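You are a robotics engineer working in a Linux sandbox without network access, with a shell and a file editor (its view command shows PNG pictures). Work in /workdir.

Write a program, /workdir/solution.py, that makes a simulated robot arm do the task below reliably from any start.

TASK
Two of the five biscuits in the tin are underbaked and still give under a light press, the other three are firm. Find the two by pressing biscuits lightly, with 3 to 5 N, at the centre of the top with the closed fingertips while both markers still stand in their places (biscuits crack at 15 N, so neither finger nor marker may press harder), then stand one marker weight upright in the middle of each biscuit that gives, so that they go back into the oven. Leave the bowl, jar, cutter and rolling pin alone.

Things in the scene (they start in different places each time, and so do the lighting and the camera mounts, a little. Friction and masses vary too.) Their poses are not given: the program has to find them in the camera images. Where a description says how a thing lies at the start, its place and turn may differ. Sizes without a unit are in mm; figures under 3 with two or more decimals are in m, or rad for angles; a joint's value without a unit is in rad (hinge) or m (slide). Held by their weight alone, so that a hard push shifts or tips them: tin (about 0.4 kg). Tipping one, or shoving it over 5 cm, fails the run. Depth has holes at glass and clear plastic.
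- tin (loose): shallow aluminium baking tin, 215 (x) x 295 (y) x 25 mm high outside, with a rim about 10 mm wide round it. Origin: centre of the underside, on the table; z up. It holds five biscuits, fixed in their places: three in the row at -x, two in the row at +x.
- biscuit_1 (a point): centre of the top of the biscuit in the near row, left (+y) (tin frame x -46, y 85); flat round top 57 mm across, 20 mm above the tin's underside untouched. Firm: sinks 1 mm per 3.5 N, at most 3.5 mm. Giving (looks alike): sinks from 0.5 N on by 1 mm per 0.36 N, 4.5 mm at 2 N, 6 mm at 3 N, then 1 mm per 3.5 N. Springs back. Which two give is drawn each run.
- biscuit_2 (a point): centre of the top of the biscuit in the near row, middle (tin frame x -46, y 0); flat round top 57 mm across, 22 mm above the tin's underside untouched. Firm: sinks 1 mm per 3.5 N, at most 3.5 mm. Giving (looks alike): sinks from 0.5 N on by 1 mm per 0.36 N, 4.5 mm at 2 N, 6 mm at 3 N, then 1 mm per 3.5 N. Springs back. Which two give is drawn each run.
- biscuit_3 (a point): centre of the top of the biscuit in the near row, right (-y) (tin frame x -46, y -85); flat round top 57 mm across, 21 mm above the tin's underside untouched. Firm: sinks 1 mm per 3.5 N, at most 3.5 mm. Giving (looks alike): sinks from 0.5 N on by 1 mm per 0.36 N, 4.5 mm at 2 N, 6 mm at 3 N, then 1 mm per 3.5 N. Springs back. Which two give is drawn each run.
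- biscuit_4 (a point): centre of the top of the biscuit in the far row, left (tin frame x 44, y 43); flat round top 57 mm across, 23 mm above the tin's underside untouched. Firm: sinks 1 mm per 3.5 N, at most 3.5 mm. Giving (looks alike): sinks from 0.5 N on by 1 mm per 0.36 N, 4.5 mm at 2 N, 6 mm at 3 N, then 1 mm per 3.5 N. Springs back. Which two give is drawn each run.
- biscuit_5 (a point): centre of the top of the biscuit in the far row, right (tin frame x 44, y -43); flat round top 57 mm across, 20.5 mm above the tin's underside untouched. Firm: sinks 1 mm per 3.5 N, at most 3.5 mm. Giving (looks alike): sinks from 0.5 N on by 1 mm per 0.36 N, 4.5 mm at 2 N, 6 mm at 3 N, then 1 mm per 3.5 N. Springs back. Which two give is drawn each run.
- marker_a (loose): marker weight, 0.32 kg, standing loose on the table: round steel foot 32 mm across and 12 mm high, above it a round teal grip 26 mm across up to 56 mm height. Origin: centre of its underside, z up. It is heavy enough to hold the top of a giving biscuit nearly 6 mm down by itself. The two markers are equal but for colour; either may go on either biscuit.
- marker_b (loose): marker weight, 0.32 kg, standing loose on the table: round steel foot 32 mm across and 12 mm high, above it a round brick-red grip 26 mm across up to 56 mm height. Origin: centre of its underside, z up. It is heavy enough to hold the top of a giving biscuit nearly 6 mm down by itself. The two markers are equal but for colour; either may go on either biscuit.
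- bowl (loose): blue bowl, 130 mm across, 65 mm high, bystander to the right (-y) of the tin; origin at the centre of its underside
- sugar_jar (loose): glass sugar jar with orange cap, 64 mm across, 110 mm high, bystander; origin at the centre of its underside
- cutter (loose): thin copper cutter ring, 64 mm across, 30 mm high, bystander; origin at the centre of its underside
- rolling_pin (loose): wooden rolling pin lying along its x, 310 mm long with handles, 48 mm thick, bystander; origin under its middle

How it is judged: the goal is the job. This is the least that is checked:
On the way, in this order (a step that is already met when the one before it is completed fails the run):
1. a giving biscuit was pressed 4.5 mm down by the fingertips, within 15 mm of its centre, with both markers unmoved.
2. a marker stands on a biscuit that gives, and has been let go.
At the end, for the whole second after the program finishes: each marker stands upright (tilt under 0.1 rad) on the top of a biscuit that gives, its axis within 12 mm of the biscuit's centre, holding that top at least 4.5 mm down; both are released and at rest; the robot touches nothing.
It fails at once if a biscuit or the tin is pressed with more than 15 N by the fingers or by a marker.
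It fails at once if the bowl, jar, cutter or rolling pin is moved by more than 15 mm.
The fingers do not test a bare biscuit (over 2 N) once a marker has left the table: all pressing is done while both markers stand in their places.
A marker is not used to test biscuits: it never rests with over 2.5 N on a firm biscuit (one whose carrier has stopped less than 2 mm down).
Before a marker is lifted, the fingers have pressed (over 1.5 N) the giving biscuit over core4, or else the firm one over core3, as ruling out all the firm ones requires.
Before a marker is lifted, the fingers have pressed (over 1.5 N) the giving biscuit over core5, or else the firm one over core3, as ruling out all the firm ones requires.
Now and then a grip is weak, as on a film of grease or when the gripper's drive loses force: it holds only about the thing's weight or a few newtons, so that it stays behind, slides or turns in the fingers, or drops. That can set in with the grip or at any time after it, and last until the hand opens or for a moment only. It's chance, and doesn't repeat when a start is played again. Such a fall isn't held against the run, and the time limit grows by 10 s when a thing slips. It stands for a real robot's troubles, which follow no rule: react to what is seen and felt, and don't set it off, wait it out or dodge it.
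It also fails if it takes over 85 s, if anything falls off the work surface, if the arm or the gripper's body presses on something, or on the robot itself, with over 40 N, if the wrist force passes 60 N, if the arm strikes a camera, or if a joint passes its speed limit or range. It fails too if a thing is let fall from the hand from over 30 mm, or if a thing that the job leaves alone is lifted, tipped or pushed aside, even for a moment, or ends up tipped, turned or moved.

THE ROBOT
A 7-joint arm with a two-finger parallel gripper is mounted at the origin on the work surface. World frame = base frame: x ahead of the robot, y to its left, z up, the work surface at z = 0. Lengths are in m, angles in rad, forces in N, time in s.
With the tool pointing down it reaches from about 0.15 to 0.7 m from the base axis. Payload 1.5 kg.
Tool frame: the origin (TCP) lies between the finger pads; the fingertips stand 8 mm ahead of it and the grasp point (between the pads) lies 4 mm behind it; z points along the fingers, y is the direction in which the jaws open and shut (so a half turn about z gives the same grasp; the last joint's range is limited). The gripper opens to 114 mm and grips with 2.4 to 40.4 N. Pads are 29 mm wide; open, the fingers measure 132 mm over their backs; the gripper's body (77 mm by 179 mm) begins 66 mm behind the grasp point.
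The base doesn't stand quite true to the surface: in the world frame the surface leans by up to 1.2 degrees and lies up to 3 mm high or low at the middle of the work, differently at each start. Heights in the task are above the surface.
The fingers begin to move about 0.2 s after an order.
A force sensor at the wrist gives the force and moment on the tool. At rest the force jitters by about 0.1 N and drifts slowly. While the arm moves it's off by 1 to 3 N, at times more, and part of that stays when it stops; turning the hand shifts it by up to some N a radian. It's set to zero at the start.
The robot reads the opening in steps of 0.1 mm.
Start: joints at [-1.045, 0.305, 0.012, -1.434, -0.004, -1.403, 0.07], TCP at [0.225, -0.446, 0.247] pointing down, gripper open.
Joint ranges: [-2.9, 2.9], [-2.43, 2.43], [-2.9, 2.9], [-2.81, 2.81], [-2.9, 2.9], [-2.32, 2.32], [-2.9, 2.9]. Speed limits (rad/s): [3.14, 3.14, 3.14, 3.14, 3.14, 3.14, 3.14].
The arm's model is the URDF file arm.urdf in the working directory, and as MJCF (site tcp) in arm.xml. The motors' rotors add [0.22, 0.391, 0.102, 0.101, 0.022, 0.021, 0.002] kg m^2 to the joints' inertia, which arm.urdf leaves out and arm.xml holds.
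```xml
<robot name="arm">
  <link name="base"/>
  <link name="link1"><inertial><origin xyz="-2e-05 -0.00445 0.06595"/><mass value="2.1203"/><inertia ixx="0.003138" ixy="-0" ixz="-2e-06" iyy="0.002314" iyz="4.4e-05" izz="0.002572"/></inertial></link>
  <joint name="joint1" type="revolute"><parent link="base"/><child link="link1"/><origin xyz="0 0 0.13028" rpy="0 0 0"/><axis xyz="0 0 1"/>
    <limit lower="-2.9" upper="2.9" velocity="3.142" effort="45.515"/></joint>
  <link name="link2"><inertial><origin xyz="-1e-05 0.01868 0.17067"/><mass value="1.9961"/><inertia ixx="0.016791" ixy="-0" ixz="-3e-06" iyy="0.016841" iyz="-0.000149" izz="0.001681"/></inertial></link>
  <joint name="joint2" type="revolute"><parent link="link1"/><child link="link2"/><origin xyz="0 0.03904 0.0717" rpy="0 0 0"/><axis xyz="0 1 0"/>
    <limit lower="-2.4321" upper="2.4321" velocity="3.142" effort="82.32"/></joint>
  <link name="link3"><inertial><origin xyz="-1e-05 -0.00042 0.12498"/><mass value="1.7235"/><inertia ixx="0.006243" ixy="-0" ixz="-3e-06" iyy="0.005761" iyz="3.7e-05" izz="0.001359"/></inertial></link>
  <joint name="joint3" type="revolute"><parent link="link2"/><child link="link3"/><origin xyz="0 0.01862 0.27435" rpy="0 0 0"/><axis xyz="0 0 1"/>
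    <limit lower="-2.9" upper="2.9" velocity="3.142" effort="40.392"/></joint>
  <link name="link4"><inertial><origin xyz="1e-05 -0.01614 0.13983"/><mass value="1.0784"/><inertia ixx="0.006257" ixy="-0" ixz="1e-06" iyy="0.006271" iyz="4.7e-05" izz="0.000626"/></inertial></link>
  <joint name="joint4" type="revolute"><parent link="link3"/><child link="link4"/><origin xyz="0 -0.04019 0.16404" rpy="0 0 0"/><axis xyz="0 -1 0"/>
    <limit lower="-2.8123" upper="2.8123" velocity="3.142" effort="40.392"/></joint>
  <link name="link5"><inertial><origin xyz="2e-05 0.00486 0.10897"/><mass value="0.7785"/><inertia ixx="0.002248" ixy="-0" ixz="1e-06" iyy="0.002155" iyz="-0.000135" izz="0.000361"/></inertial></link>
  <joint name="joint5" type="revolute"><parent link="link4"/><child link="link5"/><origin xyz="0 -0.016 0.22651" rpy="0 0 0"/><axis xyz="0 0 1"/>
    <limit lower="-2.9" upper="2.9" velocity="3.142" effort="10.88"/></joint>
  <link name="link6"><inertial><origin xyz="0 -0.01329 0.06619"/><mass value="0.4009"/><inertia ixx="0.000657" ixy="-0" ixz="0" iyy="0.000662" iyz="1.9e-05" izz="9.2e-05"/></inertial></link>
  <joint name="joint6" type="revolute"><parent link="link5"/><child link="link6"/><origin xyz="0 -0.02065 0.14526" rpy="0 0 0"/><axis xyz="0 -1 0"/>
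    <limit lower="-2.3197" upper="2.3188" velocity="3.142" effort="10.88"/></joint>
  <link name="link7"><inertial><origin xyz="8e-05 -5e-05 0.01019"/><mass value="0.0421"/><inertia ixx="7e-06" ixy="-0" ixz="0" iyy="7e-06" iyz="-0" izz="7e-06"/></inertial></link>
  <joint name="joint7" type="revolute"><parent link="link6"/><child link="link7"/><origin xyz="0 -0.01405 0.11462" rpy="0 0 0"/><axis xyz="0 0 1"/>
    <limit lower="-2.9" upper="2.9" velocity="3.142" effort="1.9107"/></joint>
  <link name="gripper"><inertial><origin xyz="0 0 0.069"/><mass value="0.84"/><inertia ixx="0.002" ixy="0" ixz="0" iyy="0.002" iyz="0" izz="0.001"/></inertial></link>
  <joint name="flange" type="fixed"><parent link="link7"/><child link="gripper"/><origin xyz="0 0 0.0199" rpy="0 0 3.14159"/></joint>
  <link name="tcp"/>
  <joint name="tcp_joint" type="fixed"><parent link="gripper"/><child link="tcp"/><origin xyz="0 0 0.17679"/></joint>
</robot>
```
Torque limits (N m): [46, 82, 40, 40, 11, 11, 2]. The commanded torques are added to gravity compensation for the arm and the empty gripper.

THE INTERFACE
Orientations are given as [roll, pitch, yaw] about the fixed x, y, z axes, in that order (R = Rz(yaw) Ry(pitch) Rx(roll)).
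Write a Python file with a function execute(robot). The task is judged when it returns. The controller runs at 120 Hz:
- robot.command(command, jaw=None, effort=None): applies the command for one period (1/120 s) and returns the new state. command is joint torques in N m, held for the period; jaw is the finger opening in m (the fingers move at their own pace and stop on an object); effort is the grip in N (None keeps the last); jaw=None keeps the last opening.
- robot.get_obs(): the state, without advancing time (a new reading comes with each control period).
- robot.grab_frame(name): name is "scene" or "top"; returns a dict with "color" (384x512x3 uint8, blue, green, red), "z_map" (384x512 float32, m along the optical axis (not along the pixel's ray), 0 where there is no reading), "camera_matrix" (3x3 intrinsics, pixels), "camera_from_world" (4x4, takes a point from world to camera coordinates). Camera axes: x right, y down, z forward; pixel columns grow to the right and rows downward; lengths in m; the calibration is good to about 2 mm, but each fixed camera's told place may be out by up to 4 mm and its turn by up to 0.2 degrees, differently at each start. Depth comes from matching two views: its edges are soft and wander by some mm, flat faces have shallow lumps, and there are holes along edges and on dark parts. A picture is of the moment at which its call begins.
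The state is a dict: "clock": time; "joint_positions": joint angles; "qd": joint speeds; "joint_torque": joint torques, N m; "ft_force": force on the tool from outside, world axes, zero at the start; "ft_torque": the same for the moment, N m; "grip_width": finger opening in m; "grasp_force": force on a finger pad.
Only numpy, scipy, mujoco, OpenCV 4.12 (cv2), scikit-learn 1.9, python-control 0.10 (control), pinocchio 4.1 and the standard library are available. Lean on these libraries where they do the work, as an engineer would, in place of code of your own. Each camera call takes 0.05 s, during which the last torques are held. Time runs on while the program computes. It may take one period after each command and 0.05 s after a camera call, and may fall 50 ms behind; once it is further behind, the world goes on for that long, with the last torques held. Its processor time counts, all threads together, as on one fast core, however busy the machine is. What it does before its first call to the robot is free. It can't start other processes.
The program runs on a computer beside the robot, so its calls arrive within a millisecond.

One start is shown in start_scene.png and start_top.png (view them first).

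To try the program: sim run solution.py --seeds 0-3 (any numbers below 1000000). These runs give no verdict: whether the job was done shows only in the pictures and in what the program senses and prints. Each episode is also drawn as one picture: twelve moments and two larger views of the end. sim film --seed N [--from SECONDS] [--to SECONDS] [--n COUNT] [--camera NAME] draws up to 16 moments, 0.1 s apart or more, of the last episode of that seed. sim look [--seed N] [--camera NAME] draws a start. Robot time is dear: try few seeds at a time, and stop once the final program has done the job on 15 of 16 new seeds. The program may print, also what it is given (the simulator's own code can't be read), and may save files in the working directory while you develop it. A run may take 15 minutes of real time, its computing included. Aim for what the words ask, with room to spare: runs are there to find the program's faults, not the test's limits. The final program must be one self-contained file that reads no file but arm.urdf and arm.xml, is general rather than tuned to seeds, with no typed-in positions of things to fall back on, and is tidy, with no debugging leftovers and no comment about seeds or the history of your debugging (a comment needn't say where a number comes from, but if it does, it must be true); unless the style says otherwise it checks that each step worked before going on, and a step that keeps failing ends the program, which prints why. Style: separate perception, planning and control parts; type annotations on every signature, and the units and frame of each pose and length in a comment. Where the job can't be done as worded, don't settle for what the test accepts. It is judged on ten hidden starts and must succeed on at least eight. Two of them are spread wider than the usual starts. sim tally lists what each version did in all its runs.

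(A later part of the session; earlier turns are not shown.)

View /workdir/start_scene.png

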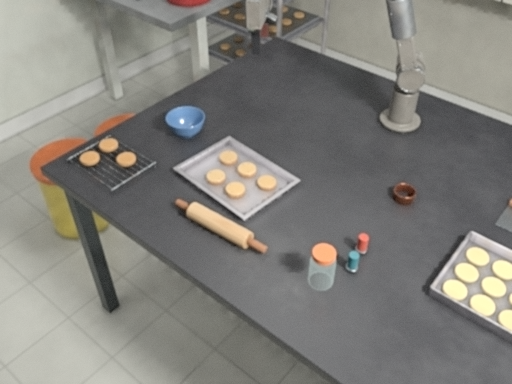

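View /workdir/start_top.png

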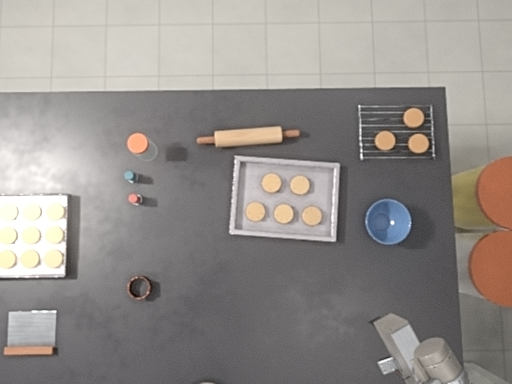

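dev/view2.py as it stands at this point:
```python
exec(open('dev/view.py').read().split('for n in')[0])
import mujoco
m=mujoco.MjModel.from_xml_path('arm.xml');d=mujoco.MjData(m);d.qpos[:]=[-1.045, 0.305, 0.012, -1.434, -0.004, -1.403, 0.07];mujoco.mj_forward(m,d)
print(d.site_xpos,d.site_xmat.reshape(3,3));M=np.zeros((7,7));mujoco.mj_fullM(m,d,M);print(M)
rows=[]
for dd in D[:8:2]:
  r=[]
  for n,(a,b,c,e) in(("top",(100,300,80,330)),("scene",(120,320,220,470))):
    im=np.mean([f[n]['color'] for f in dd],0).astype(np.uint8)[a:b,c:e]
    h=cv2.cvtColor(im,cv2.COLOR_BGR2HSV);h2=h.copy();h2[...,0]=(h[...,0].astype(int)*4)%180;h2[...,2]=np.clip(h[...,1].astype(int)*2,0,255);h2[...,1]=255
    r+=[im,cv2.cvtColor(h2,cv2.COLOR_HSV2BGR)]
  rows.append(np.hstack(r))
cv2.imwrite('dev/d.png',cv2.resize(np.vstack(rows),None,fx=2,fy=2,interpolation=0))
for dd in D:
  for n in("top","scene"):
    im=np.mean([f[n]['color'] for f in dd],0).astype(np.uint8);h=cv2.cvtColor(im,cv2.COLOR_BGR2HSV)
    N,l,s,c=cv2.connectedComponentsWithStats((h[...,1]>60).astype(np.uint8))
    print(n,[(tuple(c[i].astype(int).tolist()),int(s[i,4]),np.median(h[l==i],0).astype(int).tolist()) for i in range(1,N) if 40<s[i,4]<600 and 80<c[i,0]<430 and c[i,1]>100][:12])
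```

```bash
cd /workdir; cat > solution.py <<'E'
"""Find the two underbaked biscuits by touch and stand a marker weight on each.

Units are m, rad, N and s.  Frames:
  world  the robot's base frame
  table  the world frame, tilted and raised so that the work surface is z = 0
  tin    origin at the centre of the tin's underside, z up
  tool   origin at the fingertips, z along the fingers, y along the jaws' travel
  image  (column, row) in pixels
"""
from __future__ import annotations

from collections import deque
from dataclasses import dataclass
from typing import Any, Callable

import cv2
import mujoco
import numpy as np
from scipy import ndimage, optimize
from scipy.spatial import cKDTree
from scipy.spatial.transform import Rotation

Array = np.ndarray

# Centres of the untouched biscuit tops (m, tin frame).
BISCUITS = np.array([[-0.046, 0.085, 0.020], [-0.046, 0.0, 0.022], [-0.046, -0.085, 0.021],
                     [0.044, 0.043, 0.023], [0.044, -0.043, 0.0205]])
BISCUIT_RADIUS = 0.0285                     # m
FIRM_SINK = 0.0011                          # m, a firm top under PRESS_FORCE
GIVING_SINK = 0.006                         # m, a giving top under a marker
TIN_HALF = np.array([0.1075, 0.1475])       # m, half the outside size along tin x and y
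TIN_HEIGHT = 0.025                          # m
MARKERS = ("teal", "red")
MARKER_HEIGHT = 0.056                       # m
MARKER_WEIGHT = 3.14                        # N
GRIP_DIAMETER = 0.026                       # m
PRESS_FORCE = 4.0                           # N
UP = np.array([0.0, 0.0, 1.0])


class TaskError(Exception):
    """A step has failed for good; the message says why."""


def turn(yaw: float) -> Array:
    """Rotation matrix for yaw (rad) about z."""
    return Rotation.from_rotvec(yaw * UP).as_matrix()


# ---------------------------------------------------------------------------------------------
# Perception
# ---------------------------------------------------------------------------------------------

CAMERA_TRUST = {"top": 0.6, "scene": 0.4}   # weights for averaging out the mounting errors
SEARCH_RADIUS = 0.85                        # m from the base axis


@dataclass
class View:
    """What one camera sees, averaged over a few frames."""
    colour: Array       # blue, green, red, 0..255
    depth: Array        # m along the optical axis, NaN where there is no reading
    matrix: Array       # 3x3 intrinsics, pixels
    pose: Array         # 4x4 pose of the camera (m): world frame as told, table frame once calibrated

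    @staticmethod
    def from_frames(frames: list[dict[str, Array]]) -> View:
        depths = np.array([frame["z_map"] for frame in frames])
        count = (depths > 0).sum(0)
        depth = np.where(count > 0, depths.sum(0) / np.maximum(count, 1), np.nan)
        colour = np.mean([frame["color"] for frame in frames], axis=0, dtype=np.float32)
        return View(colour, depth, frames[0]["camera_matrix"], np.linalg.inv(frames[0]["camera_from_world"]))

    def rays(self, pixels: Array) -> Array:
        """Rays of unit depth through pixels (..., 2), in the frame of the pose."""
        lift = self.pose[:3, :3] @ np.linalg.inv(self.matrix)
        return pixels @ lift[:, :2].T + lift[:, 2]

    def cloud(self) -> Array:
        """The point seen by each pixel (m, frame of the pose)."""
        rows, columns = np.indices(self.depth.shape)
        return self.pose[:3, 3] + self.rays(np.dstack([columns, rows])) * self.depth[..., None]

    def hit(self, pixels: Array, height: float) -> Array:
        """Where the rays through pixels (..., 2) meet z = height (m, frame of the pose)."""
        rays = self.rays(pixels)
        return self.pose[:3, 3] + rays * (height - self.pose[2, 3]) / rays[..., 2:]

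    def project(self, points: Array) -> Array:
        """Pixels of points (..., 3) (m, frame of the pose)."""
        image = (points - self.pose[:3, 3]) @ self.pose[:3, :3] @ self.matrix.T
        return image[..., :2] / image[..., 2:]


@dataclass
class Tin:
    origin: Array       # m, table frame
    yaw: float          # rad, table frame

    def tops(self) -> Array:
        """Centres of the five untouched biscuit tops (m, table frame)."""
        return self.origin + BISCUITS @ turn(self.yaw).T

    def covers(self, points: Array, margin: float) -> Array:
        """Whether points (..., 2+) (m, table frame) are over the tin grown by margin (m)."""
        local = (points[..., :2] - self.origin[:2]) @ turn(self.yaw)[:2, :2]
        return (np.abs(local) < TIN_HALF + margin).all(-1)


@dataclass
class Marker:
    position: Array     # m, table frame: under the axis if upright, under the grip's middle if lying
    axis: Array         # unit vector from foot to top, table frame

    @property
    def upright(self) -> bool:
        return bool(self.axis[2] > 0.5)


def fit_surface(view: View) -> tuple[Array, Array, Array]:
    """The work surface in an uncalibrated view: a point on it (m, world), its normal, its colour."""
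    points, colours = view.cloud()[::3, ::3], view.colour[::3, ::3]
    near = ((np.abs(points[..., 2]) < 0.03) & (points[..., 0] > 0.1)
            & (np.linalg.norm(points[..., :2], axis=-1) < SEARCH_RADIUS))
    points, colours = points[near], colours[near]
    if len(points) < 1000:
        raise TaskError("the work surface is not in view")
    design = np.c_[points[:, :2], np.ones(len(points))]
    inliers = np.ones(len(points), bool)
    for band in (0.012, 0.008, 0.005, 0.005, 0.005):    # m
        plane = np.linalg.lstsq(design[inliers], points[inliers, 2], rcond=None)[0]
        inliers = np.abs(design @ plane - points[:, 2]) < band
    normal = np.array([-plane[0], -plane[1], 1.0])
    return points[inliers].mean(0), normal / np.linalg.norm(normal), np.median(colours[inliers], axis=0)


def find_tin(view: View, guess: Tin | None = None) -> Tin:
    """Match the pattern of the five biscuits to the tan discs in a view levelled to the table frame."""
    cell, mid_height = 0.004, 0.012                                 # m
    corner = np.array([0.0, -SEARCH_RADIUS])                        # m, table frame
    size = round(SEARCH_RADIUS / cell)
    grid = corner + cell * np.dstack(np.indices((size, 2 * size)))
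    pixels = view.project(np.dstack([grid, np.full(grid.shape[:2], mid_height)])).astype(np.float32)
    tan = cv2.remap(np.clip(view.colour[..., 2] - view.colour[..., 0], 0, 100), pixels, None, cv2.INTER_LINEAR)
    radius = cell * np.hypot(*np.mgrid[-11:12, -11:12])
    disc, ring = radius < BISCUIT_RADIUS - 0.003, (radius > BISCUIT_RADIUS + 0.003) & (radius < 0.045)
    response = cv2.filter2D(tan, -1, (disc / disc.sum() - ring / ring.sum()).astype(np.float32))

    if guess is None:
        pad, best = 25, -np.inf
        padded = np.pad(response, pad)
        for yaw in np.radians(np.arange(-180, 180, 5)):
            shifts = pad + np.round((BISCUITS @ turn(yaw).T)[:, :2] / cell).astype(int)
            weakest = np.min([padded[i:i + size, j:j + 2 * size] for i, j in shifts], axis=0)
            if weakest.max() > best:
                best = weakest.max()
                guess = Tin(np.append(grid.reshape(-1, 2)[weakest.argmax()], 0.0), float(yaw))

    spline = ndimage.spline_filter(response)

    def scores(pose: Array) -> Array:
        """Disc response at each biscuit for the tin pose (x m, y m, yaw rad; table frame)."""
        cells = (Tin(np.append(pose[:2], 0.0), pose[2]).tops()[:, :2] - corner) / cell
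        return ndimage.map_coordinates(spline, cells.T, prefilter=False)

    start = np.append(guess.origin[:2], guess.yaw)
    simplex = start + np.vstack([np.zeros(3), np.diag([0.005, 0.005, 0.04])])
    pose = optimize.minimize(lambda p: -scores(p).sum(), start, method="Nelder-Mead",
                             options={"initial_simplex": simplex, "xatol": 2e-4, "fatol": 0.05}).x
    if np.median(scores(pose)) < 15:
        raise TaskError("the five biscuits of the tin are not in view")
    return Tin(np.append(pose[:2], 0.0), float(pose[2]))


class Calibration:
    """The table frame, and the cameras' poses in it, from the surface and the tin that both see."""

    def __init__(self, views: dict[str, View]) -> None:
        surfaces = {name: fit_surface(view) for name, view in views.items()}
        point, normal = (sum(CAMERA_TRUST[name] * surfaces[name][k] for name in views) for k in (0, 1))
        self.world_from_table = np.eye(4)       # m
        self.world_from_table[:3, :3] = Rotation.align_vectors([normal], [UP])[0].as_matrix()
        self.world_from_table[2, 3] = point @ normal / normal[2]

        self.poses: dict[str, Array] = {}       # 4x4 camera poses (m, table frame)
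        self.gains: dict[str, Array] = {}       # colour gains that make the surface grey
        for name, view in views.items():
            own_point, own_normal, colour = surfaces[name]
            pose = view.pose.copy()
            pose[:3, :3] = Rotation.align_vectors([normal], [own_normal])[0].as_matrix() @ pose[:3, :3]
            pose = np.linalg.inv(self.world_from_table) @ pose
            pose[2, 3] = (view.pose[:3, 3] - own_point) @ own_normal
            self.poses[name], self.gains[name] = pose, colour.mean() / colour

        tins = {"top": find_tin(self.apply("top", views["top"]))}
        tins["scene"] = find_tin(self.apply("scene", views["scene"]), tins["top"])
        origin = sum(CAMERA_TRUST[name] * tins[name].origin for name in views)
        for name in views:
            self.poses[name][:3, 3] += origin - tins[name].origin
        self.tin = Tin(origin, tins["top"].yaw)

    def apply(self, name: str, view: View) -> View:
        """The named camera's view, white-balanced and in the table frame."""
        return View(view.colour * self.gains[name], view.depth, view.matrix, self.poses[name])


def find_marker(view: View, name: str, tin: Tin) -> Marker | None:
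    """Locate the teal or the red marker in the calibrated top view."""
    blue, green, red = cv2.GaussianBlur(view.colour, (0, 0), 1.0).transpose(2, 0, 1)
    sign = 1.0 if name == "red" else -1.0
    cloud = view.cloud()
    height = np.nan_to_num(cloud[..., 2], nan=-1.0).astype(np.float32)
    highest = cv2.dilate(cv2.medianBlur(height, 3), np.ones((11, 11)))
    plausible = (highest > 0.018) & (highest < 0.092) & (np.linalg.norm(cloud[..., :2], axis=-1) < SEARCH_RADIUS)
    likeness = (sign * (red - green) - np.abs(green - blue)) * plausible
    row, column = np.unravel_index(likeness.argmax(), likeness.shape)
    if likeness[row, column] < (30 if name == "red" else 12):
        return None

    # This mix is zero on grey and on biscuit, so the background does not pull the centroid.
    tint = sign * (red - green - 0.67 * (green - blue))
    level = 0.45 * tint[row, column]
    labels, _ = ndimage.label(tint > level)
    rows, columns = np.nonzero(labels == labels[row, column])
    if not 25 < len(rows) < 250:
        return None
    pixels = np.c_[columns, rows]
    weights = np.minimum(tint[rows, columns] - level, 0.5 * level)
    centre = np.average(pixels, axis=0, weights=weights)
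    variances, axes = np.linalg.eigh(np.cov(view.hit(pixels, 0.03)[:, :2].T, aweights=weights))

    if variances[1] - variances[0] > 45e-6:         # m^2: too oblong for a standing grip
        middle = view.hit(centre, 0.02)
        axis = np.append(axes[:, 1], 0.0)
        reach = np.linspace(0.022, 0.036, 8)[:, None]       # m: the foot is here, or nothing is
        ends = [ndimage.map_coordinates(np.maximum(height, 0), view.project(middle + side * reach * axis)[:, ::-1].T,
                                        order=1).mean() for side in (1, -1)]
        return Marker(middle * [1, 1, 0], -axis if ends[0] > ends[1] else axis)

    tint_height = 0.040                             # m above the marker's underside
    base = 0.0
    for top in tin.tops():
        if np.linalg.norm(view.hit(centre, top[2] + tint_height)[:2] - top[:2]) < BISCUIT_RADIUS:
            base = top[2] - GIVING_SINK
    return Marker(view.hit(centre, base + tint_height) - tint_height * UP, UP)


def find_obstacles(view: View) -> Array:
    """Points (N, 3) on the tops of all raised things in the calibrated top view (m, table frame)."""
    cloud = view.cloud()
    height = cv2.medianBlur(np.nan_to_num(cloud[..., 2]).astype(np.float32), 3)
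    raised = (height > 0.012) & (np.abs(cloud[..., 2] - height) < 0.01) & (height < 0.125)
    # The cutter's wall is too thin for the depth map, but it shows as copper at table level.
    blue, _, red = view.colour.transpose(2, 0, 1)
    rows, columns = np.nonzero((red - blue > 0.3 * red + 4) & (red < 170) & (np.abs(height) < 0.018))
    points = np.vstack([cloud[raised], view.hit(np.c_[columns, rows], 0.02) + 0.01 * UP])
    points = points[np.linalg.norm(points[:, :2], axis=1) < SEARCH_RADIUS + 0.1]
    points = points[np.argsort(-points[:, 2])]
    return points[np.unique(np.round(points[:, :2] / 0.005) @ [1, 1000], return_index=True)[1]]


# ---------------------------------------------------------------------------------------------
# Planning
# ---------------------------------------------------------------------------------------------

TRAVEL_HEIGHT = 0.135       # m, fingertips above the table: over the jar
CARRY_HEIGHT = 0.086        # m, fingertips: a marker clears the rim however far it has slid
GRASP_HEIGHT = 0.020        # m, fingertips above the marker's underside
OPENING = 0.056             # m, jaws around a marker
REACH = (0.22, 0.74)        # m from the base axis


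def pointing_down(yaw: float) -> Array:
    """Tool orientation (table frame) with the fingers down and tool x at yaw (rad)."""
    return turn(yaw) @ np.diag([1.0, -1.0, -1.0])


def azimuth(point: Array) -> float:
    """Bearing (rad) of a point (m, table frame) from the base."""
    return float(np.arctan2(point[1], point[0]))


def hand_clearance(position: Array, rotation: Array, opening: float, obstacles: Array) -> float:
    """Least distance (m) from obstacle points to the hand at a pose (m, table frame), jaws at opening (m)."""
    finger = opening / 2 + 0.009
    boxes = np.array([                                              # lower and upper corners (m, tool frame)
        [[-0.015, -finger, -0.03], [0.015, finger, 0.0]],           # pads
        [[-0.02, -finger - 0.01, -0.078], [0.02, finger + 0.01, -0.03]],    # finger roots
        [[-0.039, -0.09, -0.2], [0.039, 0.09, -0.078]],             # body
        [[-0.1, -0.03, -0.15], [0.0, 0.03, -0.078]]])               # bracket on the body's side
    local = ((obstacles - position) @ rotation)[:, None]
    gaps = np.maximum(np.maximum(boxes[:, 0] - local, local - boxes[:, 1]), 0)
    return float(np.linalg.norm(gaps, axis=-1).min(initial=1.0))


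def without(obstacles: Array, centre: Array, radius: float) -> Array:
    """The obstacle points further than radius (m) sideways from centre (m, table frame)."""
    return obstacles[np.linalg.norm(obstacles[:, :2] - centre[:2], axis=1) > radius]


def choose_yaw(position: Array, opening: float, obstacles: Array, preferred: float) -> tuple[float, float]:
    """A roomy yaw (rad) near the preferred one for fingertips at position (m, table frame), and its clearance (m)."""
    near = obstacles[np.linalg.norm(obstacles[:, :2] - position[:2], axis=1) < 0.14]
    yaws = preferred + np.radians(np.arange(-180, 181, 10))
    yaws = yaws[np.abs(yaws - azimuth(position)) < 2.2]
    room = np.array([hand_clearance(position, pointing_down(yaw), opening, near) for yaw in yaws])
    best = np.argmax(np.minimum(room, 0.025) - 0.002 * np.abs(yaws - preferred))
    return float(yaws[best]), float(room[best])


def bezier(start: Array, control: Array, end: Array, share: Array | float) -> Array:
    """The point a share (0..1) along a quadratic curve (m, frame of the arguments)."""
    return (1 - share) ** 2 * start + 2 * share * (1 - share) * control + share ** 2 * end


def choose_route(start: Array, end: Array, tin: Tin, firm: Array, obstacles: Array) -> Array:
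    """Control point (m, table frame) of the curve to carry a marker along from start to end.

    It keeps clear of tall things, and passes over as little of the tin, of the firm
    biscuits (tops, m, table frame) and of low things as it can.
    """
    offsets = np.mgrid[-0.36:0.361:0.03, -0.36:0.361:0.03, 0:1].reshape(3, -1).T
    controls = (start + end) / 2 + offsets
    curves = bezier(start, controls[:, None], end, np.linspace(0, 1, 41)[:, None])[..., :2]
    steps = np.linalg.norm(np.diff(curves, axis=1), axis=-1)
    points = curves[:, 1:]

    def intrusion(things: Array, margin: float) -> Array:
        """How deep (0..1) each point of each curve lies within margin (m) of the things."""
        distance = cKDTree(things[:, :2]).query(points, distance_upper_bound=margin)[0]
        return 1 - np.minimum(distance, margin) / margin

    radius = np.linalg.norm(points, axis=-1)
    price = (1 + 3 * tin.covers(points, 0.016) + 20 * intrusion(firm, 0.055)
             + 20 * intrusion(obstacles[~tin.covers(obstacles, 0.01)], 0.04)
             + 300 * intrusion(obstacles[obstacles[:, 2] > 0.04], 0.05) ** 2
             + 300 * intrusion(obstacles[obstacles[:, 2] > CARRY_HEIGHT - 0.01], 0.08) ** 2
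             + 1000 * ((radius < REACH[0]) | (radius > REACH[1])))
    return controls[(price * steps).sum(1).argmin()]


def pick_giving(sinks: Array, gives: Array) -> list[int] | None:
    """The two giving biscuits, or None if the presses do not single out two.

    sinks: depth of each pressed top below its untouched height (m, with a common offset).
    gives: travel of each top while the force rose (m).
    """
    order = np.argsort(-sinks)
    soft, firm = order[:2], order[2:]
    clear = sinks[soft].min() - sinks[firm].max() > 0.0025 and gives[soft].min() > gives[firm].max()
    return soft.tolist() if clear else None


# ---------------------------------------------------------------------------------------------
# Control
# ---------------------------------------------------------------------------------------------

DT = 1 / 120                # s
TIP_OFFSET = 0.008          # m from the TCP to the fingertips
GRIP_EFFORT = 35.0          # N
FRICTION = np.array([0.9, 3.4, 0.7, 1.4, 0.18, 0.25, 0.05])     # N m, fed forward
TORQUE_LIMIT = np.array([25.0, 40.0, 20.0, 20.0, 5.0, 5.0, 1.0])        # N m, on top of gravity


class Kinematics:
    """The arm's model, with poses of the fingertips in the table frame."""

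    def __init__(self) -> None:
        self.model = mujoco.MjModel.from_xml_path("arm.xml")
        self.model.opt.gravity[:] = 0
        self.model.site_pos[0, 2] += TIP_OFFSET
        self.data = mujoco.MjData(self.model)
        self.world_from_table = np.eye(4)       # m

    def forward(self, joints: Array) -> tuple[Array, Array]:
        """Fingertip position (m) and tool orientation, table frame, at joints (rad)."""
        self.data.qpos[:] = joints
        mujoco.mj_kinematics(self.model, self.data)
        level = self.world_from_table[:3, :3].T
        return (level @ (self.data.site_xpos[0] - self.world_from_table[:3, 3]),
                level @ self.data.site_xmat[0].reshape(3, 3))

    def inverse(self, position: Array, rotation: Array, joints: Array, iterations: int) -> Array:
        """Joints (rad) near the given ones for a tool pose (m, table frame); joint 3 is left as it is."""
        joints, jacobian, moving = joints.copy(), np.zeros((6, 7)), [0, 1, 3, 4, 5, 6]
        tilt = self.world_from_table[:3, :3]
        for _ in range(iterations):
            now_position, now_rotation = self.forward(joints)
            mujoco.mj_comPos(self.model, self.data)
            mujoco.mj_jacSite(self.model, self.data, jacobian[:3], jacobian[3:], 0)
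            twist = cv2.Rodrigues(rotation @ now_rotation.T)[0].ravel()
            error = np.r_[tilt @ (position - now_position), tilt @ twist]
            part = jacobian[:, moving]
            joints[moving] += np.linalg.solve(part.T @ part + 1e-6 * np.eye(6), part.T @ error)
        return joints

    def trace(self, poses: list[tuple[Array, Array]], joints: Array) -> Array | None:
        """Joints (rad) along closely spaced tool poses (m, table frame), or None if the arm cannot follow."""
        path = [joints]
        for position, rotation in poses:
            path.append(self.inverse(position, rotation, path[-1], 4))
            if (np.linalg.norm(self.forward(path[-1])[0] - position) > 0.001
                    or np.abs(path[-1] - path[-2]).max() > 0.5
                    or (np.abs(path[-1]) > self.model.jnt_range[:, 1] - 0.08).any()):
                return None
        return np.array(path)

    def dynamics(self, joints: Array, speeds: Array) -> tuple[Array, Array]:
        """Mass matrix (kg m^2) and Coriolis torques (N m) at joints (rad) and speeds (rad/s)."""
        self.data.qpos[:], self.data.qvel[:] = joints, speeds
        mujoco.mj_forward(self.model, self.data)
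        mass = np.zeros((7, 7))
        mujoco.mj_fullM(self.model, self.data, mass)
        return mass, self.data.qfrc_bias


class Arm:
    """Torque control of the tool pose, guarded moves, the gripper and the cameras' timing."""

    def __init__(self, robot: Any, kinematics: Kinematics) -> None:
        self.robot, self.kinematics = robot, kinematics
        self.state = robot.get_obs()
        self.joints = np.array(self.state["joint_positions"])   # rad, reference
        self.speeds = np.zeros(7)                               # rad/s, reference
        self.motors = self.joints.copy()                        # rad, estimate on the motor side of the play
        self.integral = np.zeros(7)                             # N m
        self.jaw = float(self.state["grip_width"])              # m, ordered opening
        self.forces: deque[Array] = deque([np.zeros(3)], maxlen=24)     # N, world frame, newest last

    @property
    def pose(self) -> tuple[Array, Array]:
        """Reference fingertip position (m) and tool orientation, table frame."""
        return self.kinematics.forward(self.joints)

    @property
    def tip(self) -> Array:
        """Measured fingertip position (m, table frame)."""
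        return self.kinematics.forward(self.state["joint_positions"])[0]

    @property
    def holding(self) -> bool:
        return abs(self.state["grip_width"] - GRIP_DIAMETER) < 0.008

    def force(self, periods: int) -> Array:
        """Wrist force (N, world frame), averaged over the last periods."""
        return np.mean(list(self.forces)[-periods:], axis=0)

    def step(self, joints: Array) -> None:
        """Track the reference joints (rad) for one period."""
        speeds = (joints - self.joints) / DT
        acceleration = np.clip((speeds - self.speeds) / DT, -15, 15)
        mass, coriolis = self.kinematics.dynamics(self.joints, speeds)
        gain = mass + np.diag([0, 0, 0, 0, 0.01, 0.01, 0.003])
        error = self.joints - self.motors
        self.integral += 4000 * DT * gain @ error
        torque = (mass @ acceleration + coriolis + FRICTION * np.tanh(speeds / 0.01) + self.integral
                  + gain @ (900 * error + 50 * ((speeds + self.speeds) / 2 - self.state["qd"])))
        previous = self.state
        self.state = self.robot.command(np.clip(torque, -TORQUE_LIMIT, TORQUE_LIMIT), self.jaw, GRIP_EFFORT)
        self.joints, self.speeds = joints, speeds
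        self.forces.append(np.array(self.state["ft_force"]))
        # Angles are read past the gears' play and speeds before it.  Stiff feedback on the angles
        # would rattle, so the speeds are integrated and only pulled slowly towards the angles.
        self.motors += DT * (previous["qd"] + self.state["qd"]) / 2
        self.motors += 2.5 * DT * (self.state["joint_positions"] - self.motors)

    def wait(self, duration: float) -> None:
        for _ in range(round(duration / DT)):
            self.step(self.joints)

    def move(self, position: Array, rotation: Array | None = None, speed: float = 0.5,
             control: Array | None = None, stop: Callable[[], bool] | None = None) -> bool:
        """Move the fingertips to a pose (m, table frame) at up to speed (m/s); False if stop() cut it short.

        The path is straight, or the curve with the given control point (m, table frame).
        """
        start, start_rotation = self.pose
        control = (start + position) / 2 if control is None else control
        orientation = blend(start, start_rotation, position, start_rotation if rotation is None else rotation)

        def pose_at(share: float) -> tuple[Array, Array]:
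            return bezier(start, control, position, share), orientation(share)

        count = 16
        shares = np.linspace(0, 1, count + 1)
        poses = [pose_at(share) for share in shares[1:]]
        path = self.kinematics.trace(poses, self.joints)
        if path is None:
            raise TaskError(f"the arm cannot reach {np.round(position, 3)} m")
        length = np.linalg.norm(np.diff([start] + [pose[0] for pose in poses], axis=0), axis=1).sum()
        sweep = count * np.abs(np.diff(path, axis=0)).max()        # rad
        duration = max(1.875 * length / speed, 1.875 * sweep / 1.8, np.sqrt(5.8 * length / 1.5), 0.3)

        time, rate = 0.0, 1.0
        while time < 1 and rate > 0:
            if rate < 1 or (stop is not None and stop()):
                rate -= DT / 0.1
            time = min(time + max(rate, 0) * DT / duration, 1.0)
            share = time ** 3 * (10 - 15 * time + 6 * time ** 2)
            self.step(self.kinematics.inverse(*pose_at(share), self.joints, 2))
        return rate == 1

    def rise(self, height: float, speed: float = 0.3) -> None:
        """Move the fingertips straight up to height (m, table frame) if they are below it."""
        position = self.pose[0]
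        if position[2] < height - 0.001:
            self.move(np.append(position[:2], height), speed=speed)

    def press(self, target: float, lowest: float, speed: float) -> Array | None:
        """Lower the tool at up to speed (m/s) until it is pushed back steadily with target (N).

        Returns rows of fingertip height (m, table frame) and force (N), or None if the
        fingertips reach lowest (m, table frame) first or the force never settles.
        """
        self.wait(0.3)
        zero = self.force(18)[2]
        position, rotation = self.pose
        record, velocity, steady = [], 0.0, 0
        for _ in range(round(8 / DT)):
            force = self.force(4)[2] - zero
            record.append((self.tip[2], force))
            steady = steady + 1 if abs(force - target) < 0.5 else 0
            if steady * DT > 0.2:
                return np.array(record)
            if position[2] < lowest:
                break
            wanted = speed if force < 0.25 * target else min(0.003 * (target - force), speed)
            velocity += np.clip(wanted - velocity, -0.5 * DT, 0.1 * DT)
            position = position - velocity * DT * UP
            self.step(self.kinematics.inverse(position, rotation, self.joints, 2))
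        return None

    def set_jaw(self, opening: float) -> None:
        """Order an opening (m) and wait until the fingers have stopped."""
        self.jaw = opening
        self.wait(0.3)
        for _ in range(25):
            width = self.state["grip_width"]
            self.wait(0.08)
            if abs(self.state["grip_width"] - width) < 0.0003:
                return

    def capture(self, name: str) -> View:
        """An uncalibrated view from the named camera, with the arm at rest."""
        frames = []
        for _ in range(3):
            self.wait(0.03)
            frames.append(self.robot.grab_frame(name))
        return View.from_frames(frames)


def blend(start: Array, start_rotation: Array, end: Array, end_rotation: Array) -> Callable[[float], Array]:
    """Orientations (table frame) between two tool poses (m, table frame), by share (0..1).

    The hand never turns through facing backwards, where the last joint's range ends.
    """
    angles = []
    for position, rotation in ((start, start_rotation), (end, end_rotation)):
        bearing = azimuth(position)
        angles.append(Rotation.from_matrix(turn(-bearing) @ rotation @ pointing_down(0.0)).as_euler("xyz")
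                      + bearing * UP)
    return lambda share: (Rotation.from_euler("xyz", angles[0] + share * (angles[1] - angles[0])).as_matrix()
                          @ pointing_down(0.0))


# ---------------------------------------------------------------------------------------------
# Task
# ---------------------------------------------------------------------------------------------

CENTRED = 0.007             # m, marker axis to biscuit centre as the camera sees them
MAX_TRIES = 4               # per marker


class Job:
    """Press all five biscuits, then move markers until the camera shows both in place."""

    def __init__(self, robot: Any) -> None:
        self.kinematics = Kinematics()
        self.arm = Arm(robot, self.kinematics)
        views = {name: self.arm.capture(name) for name in CAMERA_TRUST}
        self.calibration = Calibration(views)
        self.kinematics.world_from_table = self.calibration.world_from_table.copy()
        self.tin = self.calibration.tin
        self.markers: dict[str, Marker] = {}
        self.obstacles = np.empty((0, 3))       # m, table frame
        self.aim = np.zeros(3)                  # m, table frame: correction from the placings seen so far
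        if not self.update(views["top"]):
            self.look()

    def update(self, view: View) -> bool:
        """Take in an uncalibrated top view; False if it does not show both markers."""
        view = self.calibration.apply("top", view)
        self.tin = find_tin(view, self.tin)
        self.obstacles = find_obstacles(view)
        self.markers = {name: find_marker(view, name, self.tin) for name in MARKERS}
        return all(self.markers.values())

    def look(self) -> None:
        """Draw the arm back out of the top camera's view and find everything again."""
        self.arm.rise(TRAVEL_HEIGHT)
        for bearing in (0.7, -0.5):             # rad
            self.arm.move(turn(bearing) @ [0.27, 0.0, TRAVEL_HEIGHT + 0.03], pointing_down(bearing))
            self.arm.wait(0.1)
            if self.update(self.arm.capture("top")):
                return
        raise TaskError("a marker is not in view")

    def press_biscuits(self) -> list[int]:
        """Press each biscuit with the closed fingertips and return the two that give."""
        arm, tops = self.arm, self.tin.tops()
        arm.jaw = 0.0
        rotation = pointing_down(azimuth(self.tin.origin))
        order = [2, 1, 0, 3, 4]
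        arm.move(np.append(tops[order[0], :2], TRAVEL_HEIGHT), rotation)
        if arm.state["grip_width"] > 0.003:
            raise TaskError("the fingers do not close")
        for _ in range(2):
            sinks, gives = np.zeros(5), np.zeros(5)     # m
            hover = 0.014                               # m above the top: allows for the cameras' error
            for index in order:
                arm.move(tops[index] + hover * UP)
                record = arm.press(PRESS_FORCE, tops[index, 2] - 0.018, 0.01)
                if record is None:
                    raise TaskError(f"biscuit {index + 1} was not felt where it was seen")
                heights, forces = record.T
                sinks[index] = tops[index, 2] - heights[-1]
                gives[index] = heights[forces < 1.2][-1] - heights[-1]
                print(f"biscuit {index + 1}: gave {1000 * gives[index]:.1f} mm at {forces[-12:].mean():.1f} N"
                      f" sink {1000 * sinks[index]:.1f}")
                hover = min(hover, 0.015 - sinks[index])
                arm.rise(tops[:, 2].max() + hover)
            giving = pick_giving(sinks, gives)
            if giving is not None:
                # The firm tops give the height of the surface better than the cameras do.
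                self.kinematics.world_from_table[2, 3] -= np.delete(sinks, giving).mean() - FIRM_SINK
                return giving
        raise TaskError("the presses do not single out two giving biscuits")

    def grasp(self, position: Array, rotation: Array) -> bool:
        """Close the fingers on a marker with the fingertips at a pose (m, table frame)."""
        arm = self.arm
        zero = arm.force(12)
        if not arm.move(position, rotation, 0.12, stop=lambda: np.linalg.norm(arm.force(5) - zero) > 7):
            return False
        arm.set_jaw(0.0)
        return arm.holding

    def transfer(self, marker: Marker, target: int, giving: list[int]) -> str | None:
        """Carry an upright marker to the target biscuit; returns what went wrong, if anything."""
        arm, tops = self.arm, self.tin.tops()
        others = without(self.obstacles, marker.position, 0.027)
        pick = marker.position + GRASP_HEIGHT * UP
        place = tops[target] + self.aim + (GRASP_HEIGHT - GIVING_SINK) * UP
        pick_yaw, room = choose_yaw(pick, OPENING, others, (azimuth(pick) + azimuth(place)) / 2)
        if room < 0.002:
            raise TaskError("there is no room for the fingers around a marker")
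        place_yaw, _ = choose_yaw(place, OPENING, others[others[:, 2] > 0.035], pick_yaw)
        start, end = np.append(pick[:2], CARRY_HEIGHT), np.append(place[:2], CARRY_HEIGHT)
        control = choose_route(start, end, self.tin, np.delete(tops, giving, axis=0), others)
        print("plan", pick, pick_yaw, room, place, place_yaw, control)

        arm.rise(TRAVEL_HEIGHT)
        arm.jaw = OPENING
        arm.move(np.append(pick[:2], TRAVEL_HEIGHT), pointing_down(pick_yaw))
        if not self.grasp(pick, pointing_down(pick_yaw)):
            return "the grasp missed"
        if not (arm.move(start, speed=0.15, stop=lambda: not arm.holding)
                and arm.move(end, pointing_down(place_yaw), 0.28, control, stop=lambda: not arm.holding)):
            return "it slipped out of the fingers"
        record = arm.press(MARKER_WEIGHT + 0.6, place[2] - 0.008, 0.025)
        if record is None:
            return "it was not felt to land"
        print("landed", record[-1], place[2])
        return None

    def next_move(self, giving: list[int]) -> tuple[str, int] | None:
        """The marker to move next and its biscuit, or None if both stand in place."""
        tops = self.tin.tops()

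        def distance(name: str, index: int) -> float:
            return float(np.linalg.norm(self.markers[name].position[:2] - tops[index, :2]))

        pairs = min((list(zip(MARKERS, order)) for order in (giving, giving[::-1])),
                    key=lambda pairs: sum(np.sqrt(distance(*pair)) for pair in pairs))
        print([(n, i, round(1000 * distance(n, i), 1), self.markers[n].upright) for n, i in pairs])
        todo = [(name, index) for name, index in pairs
                if not self.markers[name].upright or distance(name, index) > CENTRED]
        return min(todo, key=lambda pair: distance(*pair), default=None)

    def run(self) -> None:
        giving = self.press_biscuits()
        print(f"biscuits {giving[0] + 1} and {giving[1] + 1} give")
        tries = dict.fromkeys(MARKERS, 0)
        while (move := self.next_move(giving)) is not None:
            name, target = move
            tries[name] += 1
            if tries[name] > MAX_TRIES:
                raise TaskError(f"the {name} marker is not in place after {MAX_TRIES} tries")
            if not self.markers[name].upright:
                raise TaskError("lying")
            trouble = self.transfer(self.markers[name], target, giving)
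            print(f"{self.arm.state['clock']:.1f} s, {name} marker: {trouble or f'set on biscuit {target + 1}'}")
            self.arm.set_jaw(OPENING)
            self.look()
        print("both markers stand on the biscuits that give")


def execute(robot: Any) -> None:
    try:
        Job(robot).run()
    except TaskError as error:
        print(f"stopped: {error}")
E
cat > dev/off.py <<'E'
import sys,time;sys.path.insert(0,'.')
exec(open('dev/view.py').read().split('for n in')[0])
import solution as S
ims=[]
for dd in D:
    t=time.process_time()
    V={n:S.View.from_frames([f[n] for f in dd]) for n in("top","scene")};c=S.Calibration(V);t1=time.process_time()
    v=c.apply('top',V['top']);M={n:S.find_marker(v,n,c.tin) for n in S.MARKERS};O=S.find_obstacles(v);t2=time.process_time()
    v2=c.apply('scene',V['scene']);M2={n:S.find_marker(v2,n,c.tin) for n in S.MARKERS}
    print(c.tin,[(c.poses[n][:3,3]-(np.linalg.inv(c.world_from_table)@V[n].pose)[:3,3])*1e3 for n in V],M,len(O),t1-t,t2-t1)
    im=cv2.resize(v.colour.clip(0,255).astype(np.uint8),None,fx=2,fy=2)
    P=lambda p:tuple((v.project(p)*2+.5).round().astype(int).tolist())
    for p in O: im[min(max(P(p)[1],0),767),min(max(P(p)[0],0),1023)]=(0,255,0) if p[2]<.04 else (0,0,255)
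    for p in c.tin.tops(): cv2.circle(im,P(p),3,(255,0,0),-1)
    for n,m in M.items():
        cv2.circle(im,P(m.position+[0,0,.056]),2,(255,255,255),-1)
        oth=S.without(O,m.position,.027);y,r=S.choose_yaw(m.position+[0,0,.02],S.OPENING,oth,.3);print('   ',n,y,r)
        k=[2,4][n=='red'];a=m.position+[0,0,.03];b=c.tin.tops()[k];ct=S.choose_route(a,b,c.tin,c.tin.tops()[[0,1,3]],oth)
        for s in np.linspace(0,1,40): cv2.circle(im,P(S.bezier(a,ct,b,s)),1,(255,0,255),-1)
        d=S.pointing_down(y)[:,1]*.037;cv2.line(im,P(a+d),P(a-d),(0,255,255))
    ims.append(im[200:700,160:800])
cv2.imwrite('dev/d.png',np.vstack([np.hstack(ims[:3]),np.hstack(ims[3:6]),np.hstack(ims[6:]+[ims[0]*0])]))
E
python3 dev/off.py
cat > dev/rec.py <<'E'
import sys,pickle,hashlib,numpy as np
sys.path.insert(0,'/workdir')
import solution as S
class R:
    def __init__(s,r): s.r=r;s.L=[];s.F=[]
    def get_obs(s): return s.r.get_obs()
    def grab_frame(s,n):
        f=s.r.grab_frame(n);s.F.append((n,f));return f
    def command(s,t,j=None,e=None):
        o=s.r.command(t,j,e);s.L.append(np.r_[o['clock'],o['joint_positions'],o['qd'],t,o['ft_force'],o['ft_torque'],o['grip_width'],o['grasp_force'],s.arm.joints]);return o
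def wrap(robot,fn):
    r=R(robot);init=S.Arm.__init__
    def i2(s,*a): init(s,*a);r.arm=s
    S.Arm.__init__=i2
    try: fn(r)
    finally:
        h=hashlib.md5(r.F[0][1]['camera_from_world'].tobytes()).hexdigest()[:6];print('log',h)
        pickle.dump((np.array(r.L),r.F,r.arm.kinematics.world_from_table),open(f'data/r_{h}.pkl','wb'))
def execute(robot): wrap(robot,S.execute)
E
cat > dev/plot.py <<'E'
import sys;sys.path.insert(0,'.')
import pickle,numpy as np,matplotlib.pyplot as P,solution as S
L,F,W=pickle.load(open(f'data/r_{sys.argv[1]}.pkl','rb'))
if len(sys.argv)>2:L=L[(L[:,0]>float(sys.argv[2]))&(L[:,0]<float(sys.argv[3]))]
k=S.Kinematics();k.world_from_table=W;t=L[:,0]
p=np.array([k.forward(q)[0] for q in L[:,1:8]])*1e3;r=np.array([k.forward(q)[0] for q in L[:,30:37]])*1e3
f,a=P.subplots(6,1,figsize=(20,14),sharex=True)
a[0].plot(t,p[:,2],t,r[:,2]);a[0].set_ylim(5,100);a[1].plot(t,r-p);a[2].plot(t,L[:,22:25],lw=.7);a[2].set_ylim(-7,7);a[3].plot(t,(L[:,30:37]-L[:,1:8])*1e3,lw=.7);a[3].legend(range(1,8));a[4].plot(t,L[:,15:22],lw=.7);a[5].plot(t,L[:,28]*1e3,t,L[:,29]);a[5].set_ylim(-1,60)
[x.grid() for x in a];P.tight_layout();P.savefig('dev/p.png')
g=np.diff(t);print([(round(x,2),round(y,3)) for x,y in zip(t[:-1][g>.009].tolist(),g[g>.009].tolist())])
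E
```

View /workdir/dev/d.png

```text
Tin(origin=array([ 0.4614, -0.1089,  0.    ]), yaw=-0.29269685388051414) [array([-2.6025, -0.3212,  2.1751]), array([ 3.9038,  0.4818, -1.7865])] {'teal': Marker(position=array([0.5723, 0.2503, 0.    ]), axis=array([0., 0., 1.])), 'red': Marker(position=array([0.5214, 0.2125, 0.    ]), axis=array([0., 0., 1.]))} 3991 0.09519785400000003 0.06559608500000014
    teal 0.3 0.026370516160777527
    red 0.3 0.02856618839260777
Tin(origin=array([ 0.6331, -0.1547,  0.    ]), yaw=0.2700173599024579) [array([ 1.6817, -0.1092, -0.4493]), array([-2.5225,  0.1638,  0.3769])] {'teal': Marker(position=array([0.5631, 0.098 , 0.    ]), axis=array([0., 0., 1.])), 'red': Marker(position=array([0.4177, 0.2105, 0.    ]), axis=array([0., 0., 1.]))} 3800 0.06858516300000006 0.05090531000000009
    teal 0.3 0.06682531493336094
    red 0.3 0.03356971600430407
Tin(origin=array([ 0.4482, -0.24  ,  0.    ]), yaw=-0.2447151306775547) [array([-2.1987,  0.1356, -2.5114]), array([ 3.2981, -0.2034,  4.4848])] {'teal': Marker(position=array([0.5593, 0.2667, 0.    ]), axis=array([0., 0., 1.])), 'red': Marker(position=array([0.5177, 0.1988, 0.    ]), axis=array([0., 0., 1.]))} 4157 0.07443923200000002 0.050514230000000104
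    teal 0.3 0.029843357854982253
    red 0.3 0.03138350200455402
Tin(origin=array([ 0.6415, -0.1063,  0.    ]), yaw=0.04807388024754297) [array([-1.7308, -0.4644, -0.115 ]), array([ 2.5962,  0.6966, -0.3593])] {'teal': Marker(position=array([0.5229, 0.3033, 0.    ]), axis=array([0., 0., 1.])), 'red': Marker(position=array([0.5542, 0.199 , 0.    ]), axis=array([0., 0., 1.]))} 4189 0.07227452299999992 0.05590305800000017
    teal 0.3 0.045751667038004734
    red 0.3 0.04276091510859435
Tin(origin=array([ 0.547 , -0.0143,  0.    ]), yaw=-0.25350796943166287) [array([-1.4604, -1.4697,  0.8068]), array([ 2.1907,  2.2046, -0.8577])] {'teal': Marker(position=array([0.569 , 0.3281, 0.    ]), axis=array([0., 0., 1.])), 'red': Marker(position=array([0.4274, 0.2157, 0.    ]), axis=array([0., 0., 1.]))} 3971 0.06863287399999995 0.049689621000000184
    teal 0.3 0.039123356688041934
    red 0.3 0.03184915047316599
Tin(origin=array([ 0.5033, -0.0371,  0.    ]), yaw=-0.13150470269185877) [array([2.1319, 0.0579, 3.0137]), array([-3.1978, -0.0869, -2.2147])] {'teal': Marker(position=array([0.5715, 0.3406, 0.    ]), axis=array([0., 0., 1.])), 'red': Marker(position=array([0.6247, 0.2869, 0.    ]), axis=array([0., 0., 1.]))} 3948 0.07539359100000009 0.04740179099999997
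    teal -0.04906585039886591 0.028339833615233248
    red -0.04906585039886591 0.026968130550106634
Tin(origin=array([ 0.5645, -0.0351,  0.    ]), yaw=-0.0727434803065585) [array([ 0.1956, -0.9921,  0.3737]), array([-0.2934,  1.4882, -2.2182])] {'teal': Marker(position=array([0.6741, 0.2136, 0.    ]), axis=array([0., 0., 1.])), 'red': Marker(position=array([0.5268, 0.2944, 0.    ]), axis=array([0., 0., 1.]))} 4055 0.0659768340000002 0.04870834199999985
    teal 0.3 0.051397976392836685
    red 0.3 0.06978909207912513
Tin(origin=array([ 0.5436, -0.1229,  0.    ]), yaw=-0.163427630152095) [array([1.7539, 1.6083, 2.9016]), array([-2.6309, -2.4125, -2.3082])] {'teal': Marker(position=array([0.6472, 0.2661, 0.    ]), axis=array([0., 0., 1.])), 'red': Marker(position=array([0.5322, 0.2655, 0.    ]), axis=array([0., 0., 1.]))} 3995 0.06190067600000004 0.046222991999999685
    teal -0.22359877559829883 0.037045086099390175
    red 1.1726646259971647 0.013318994824018104
```

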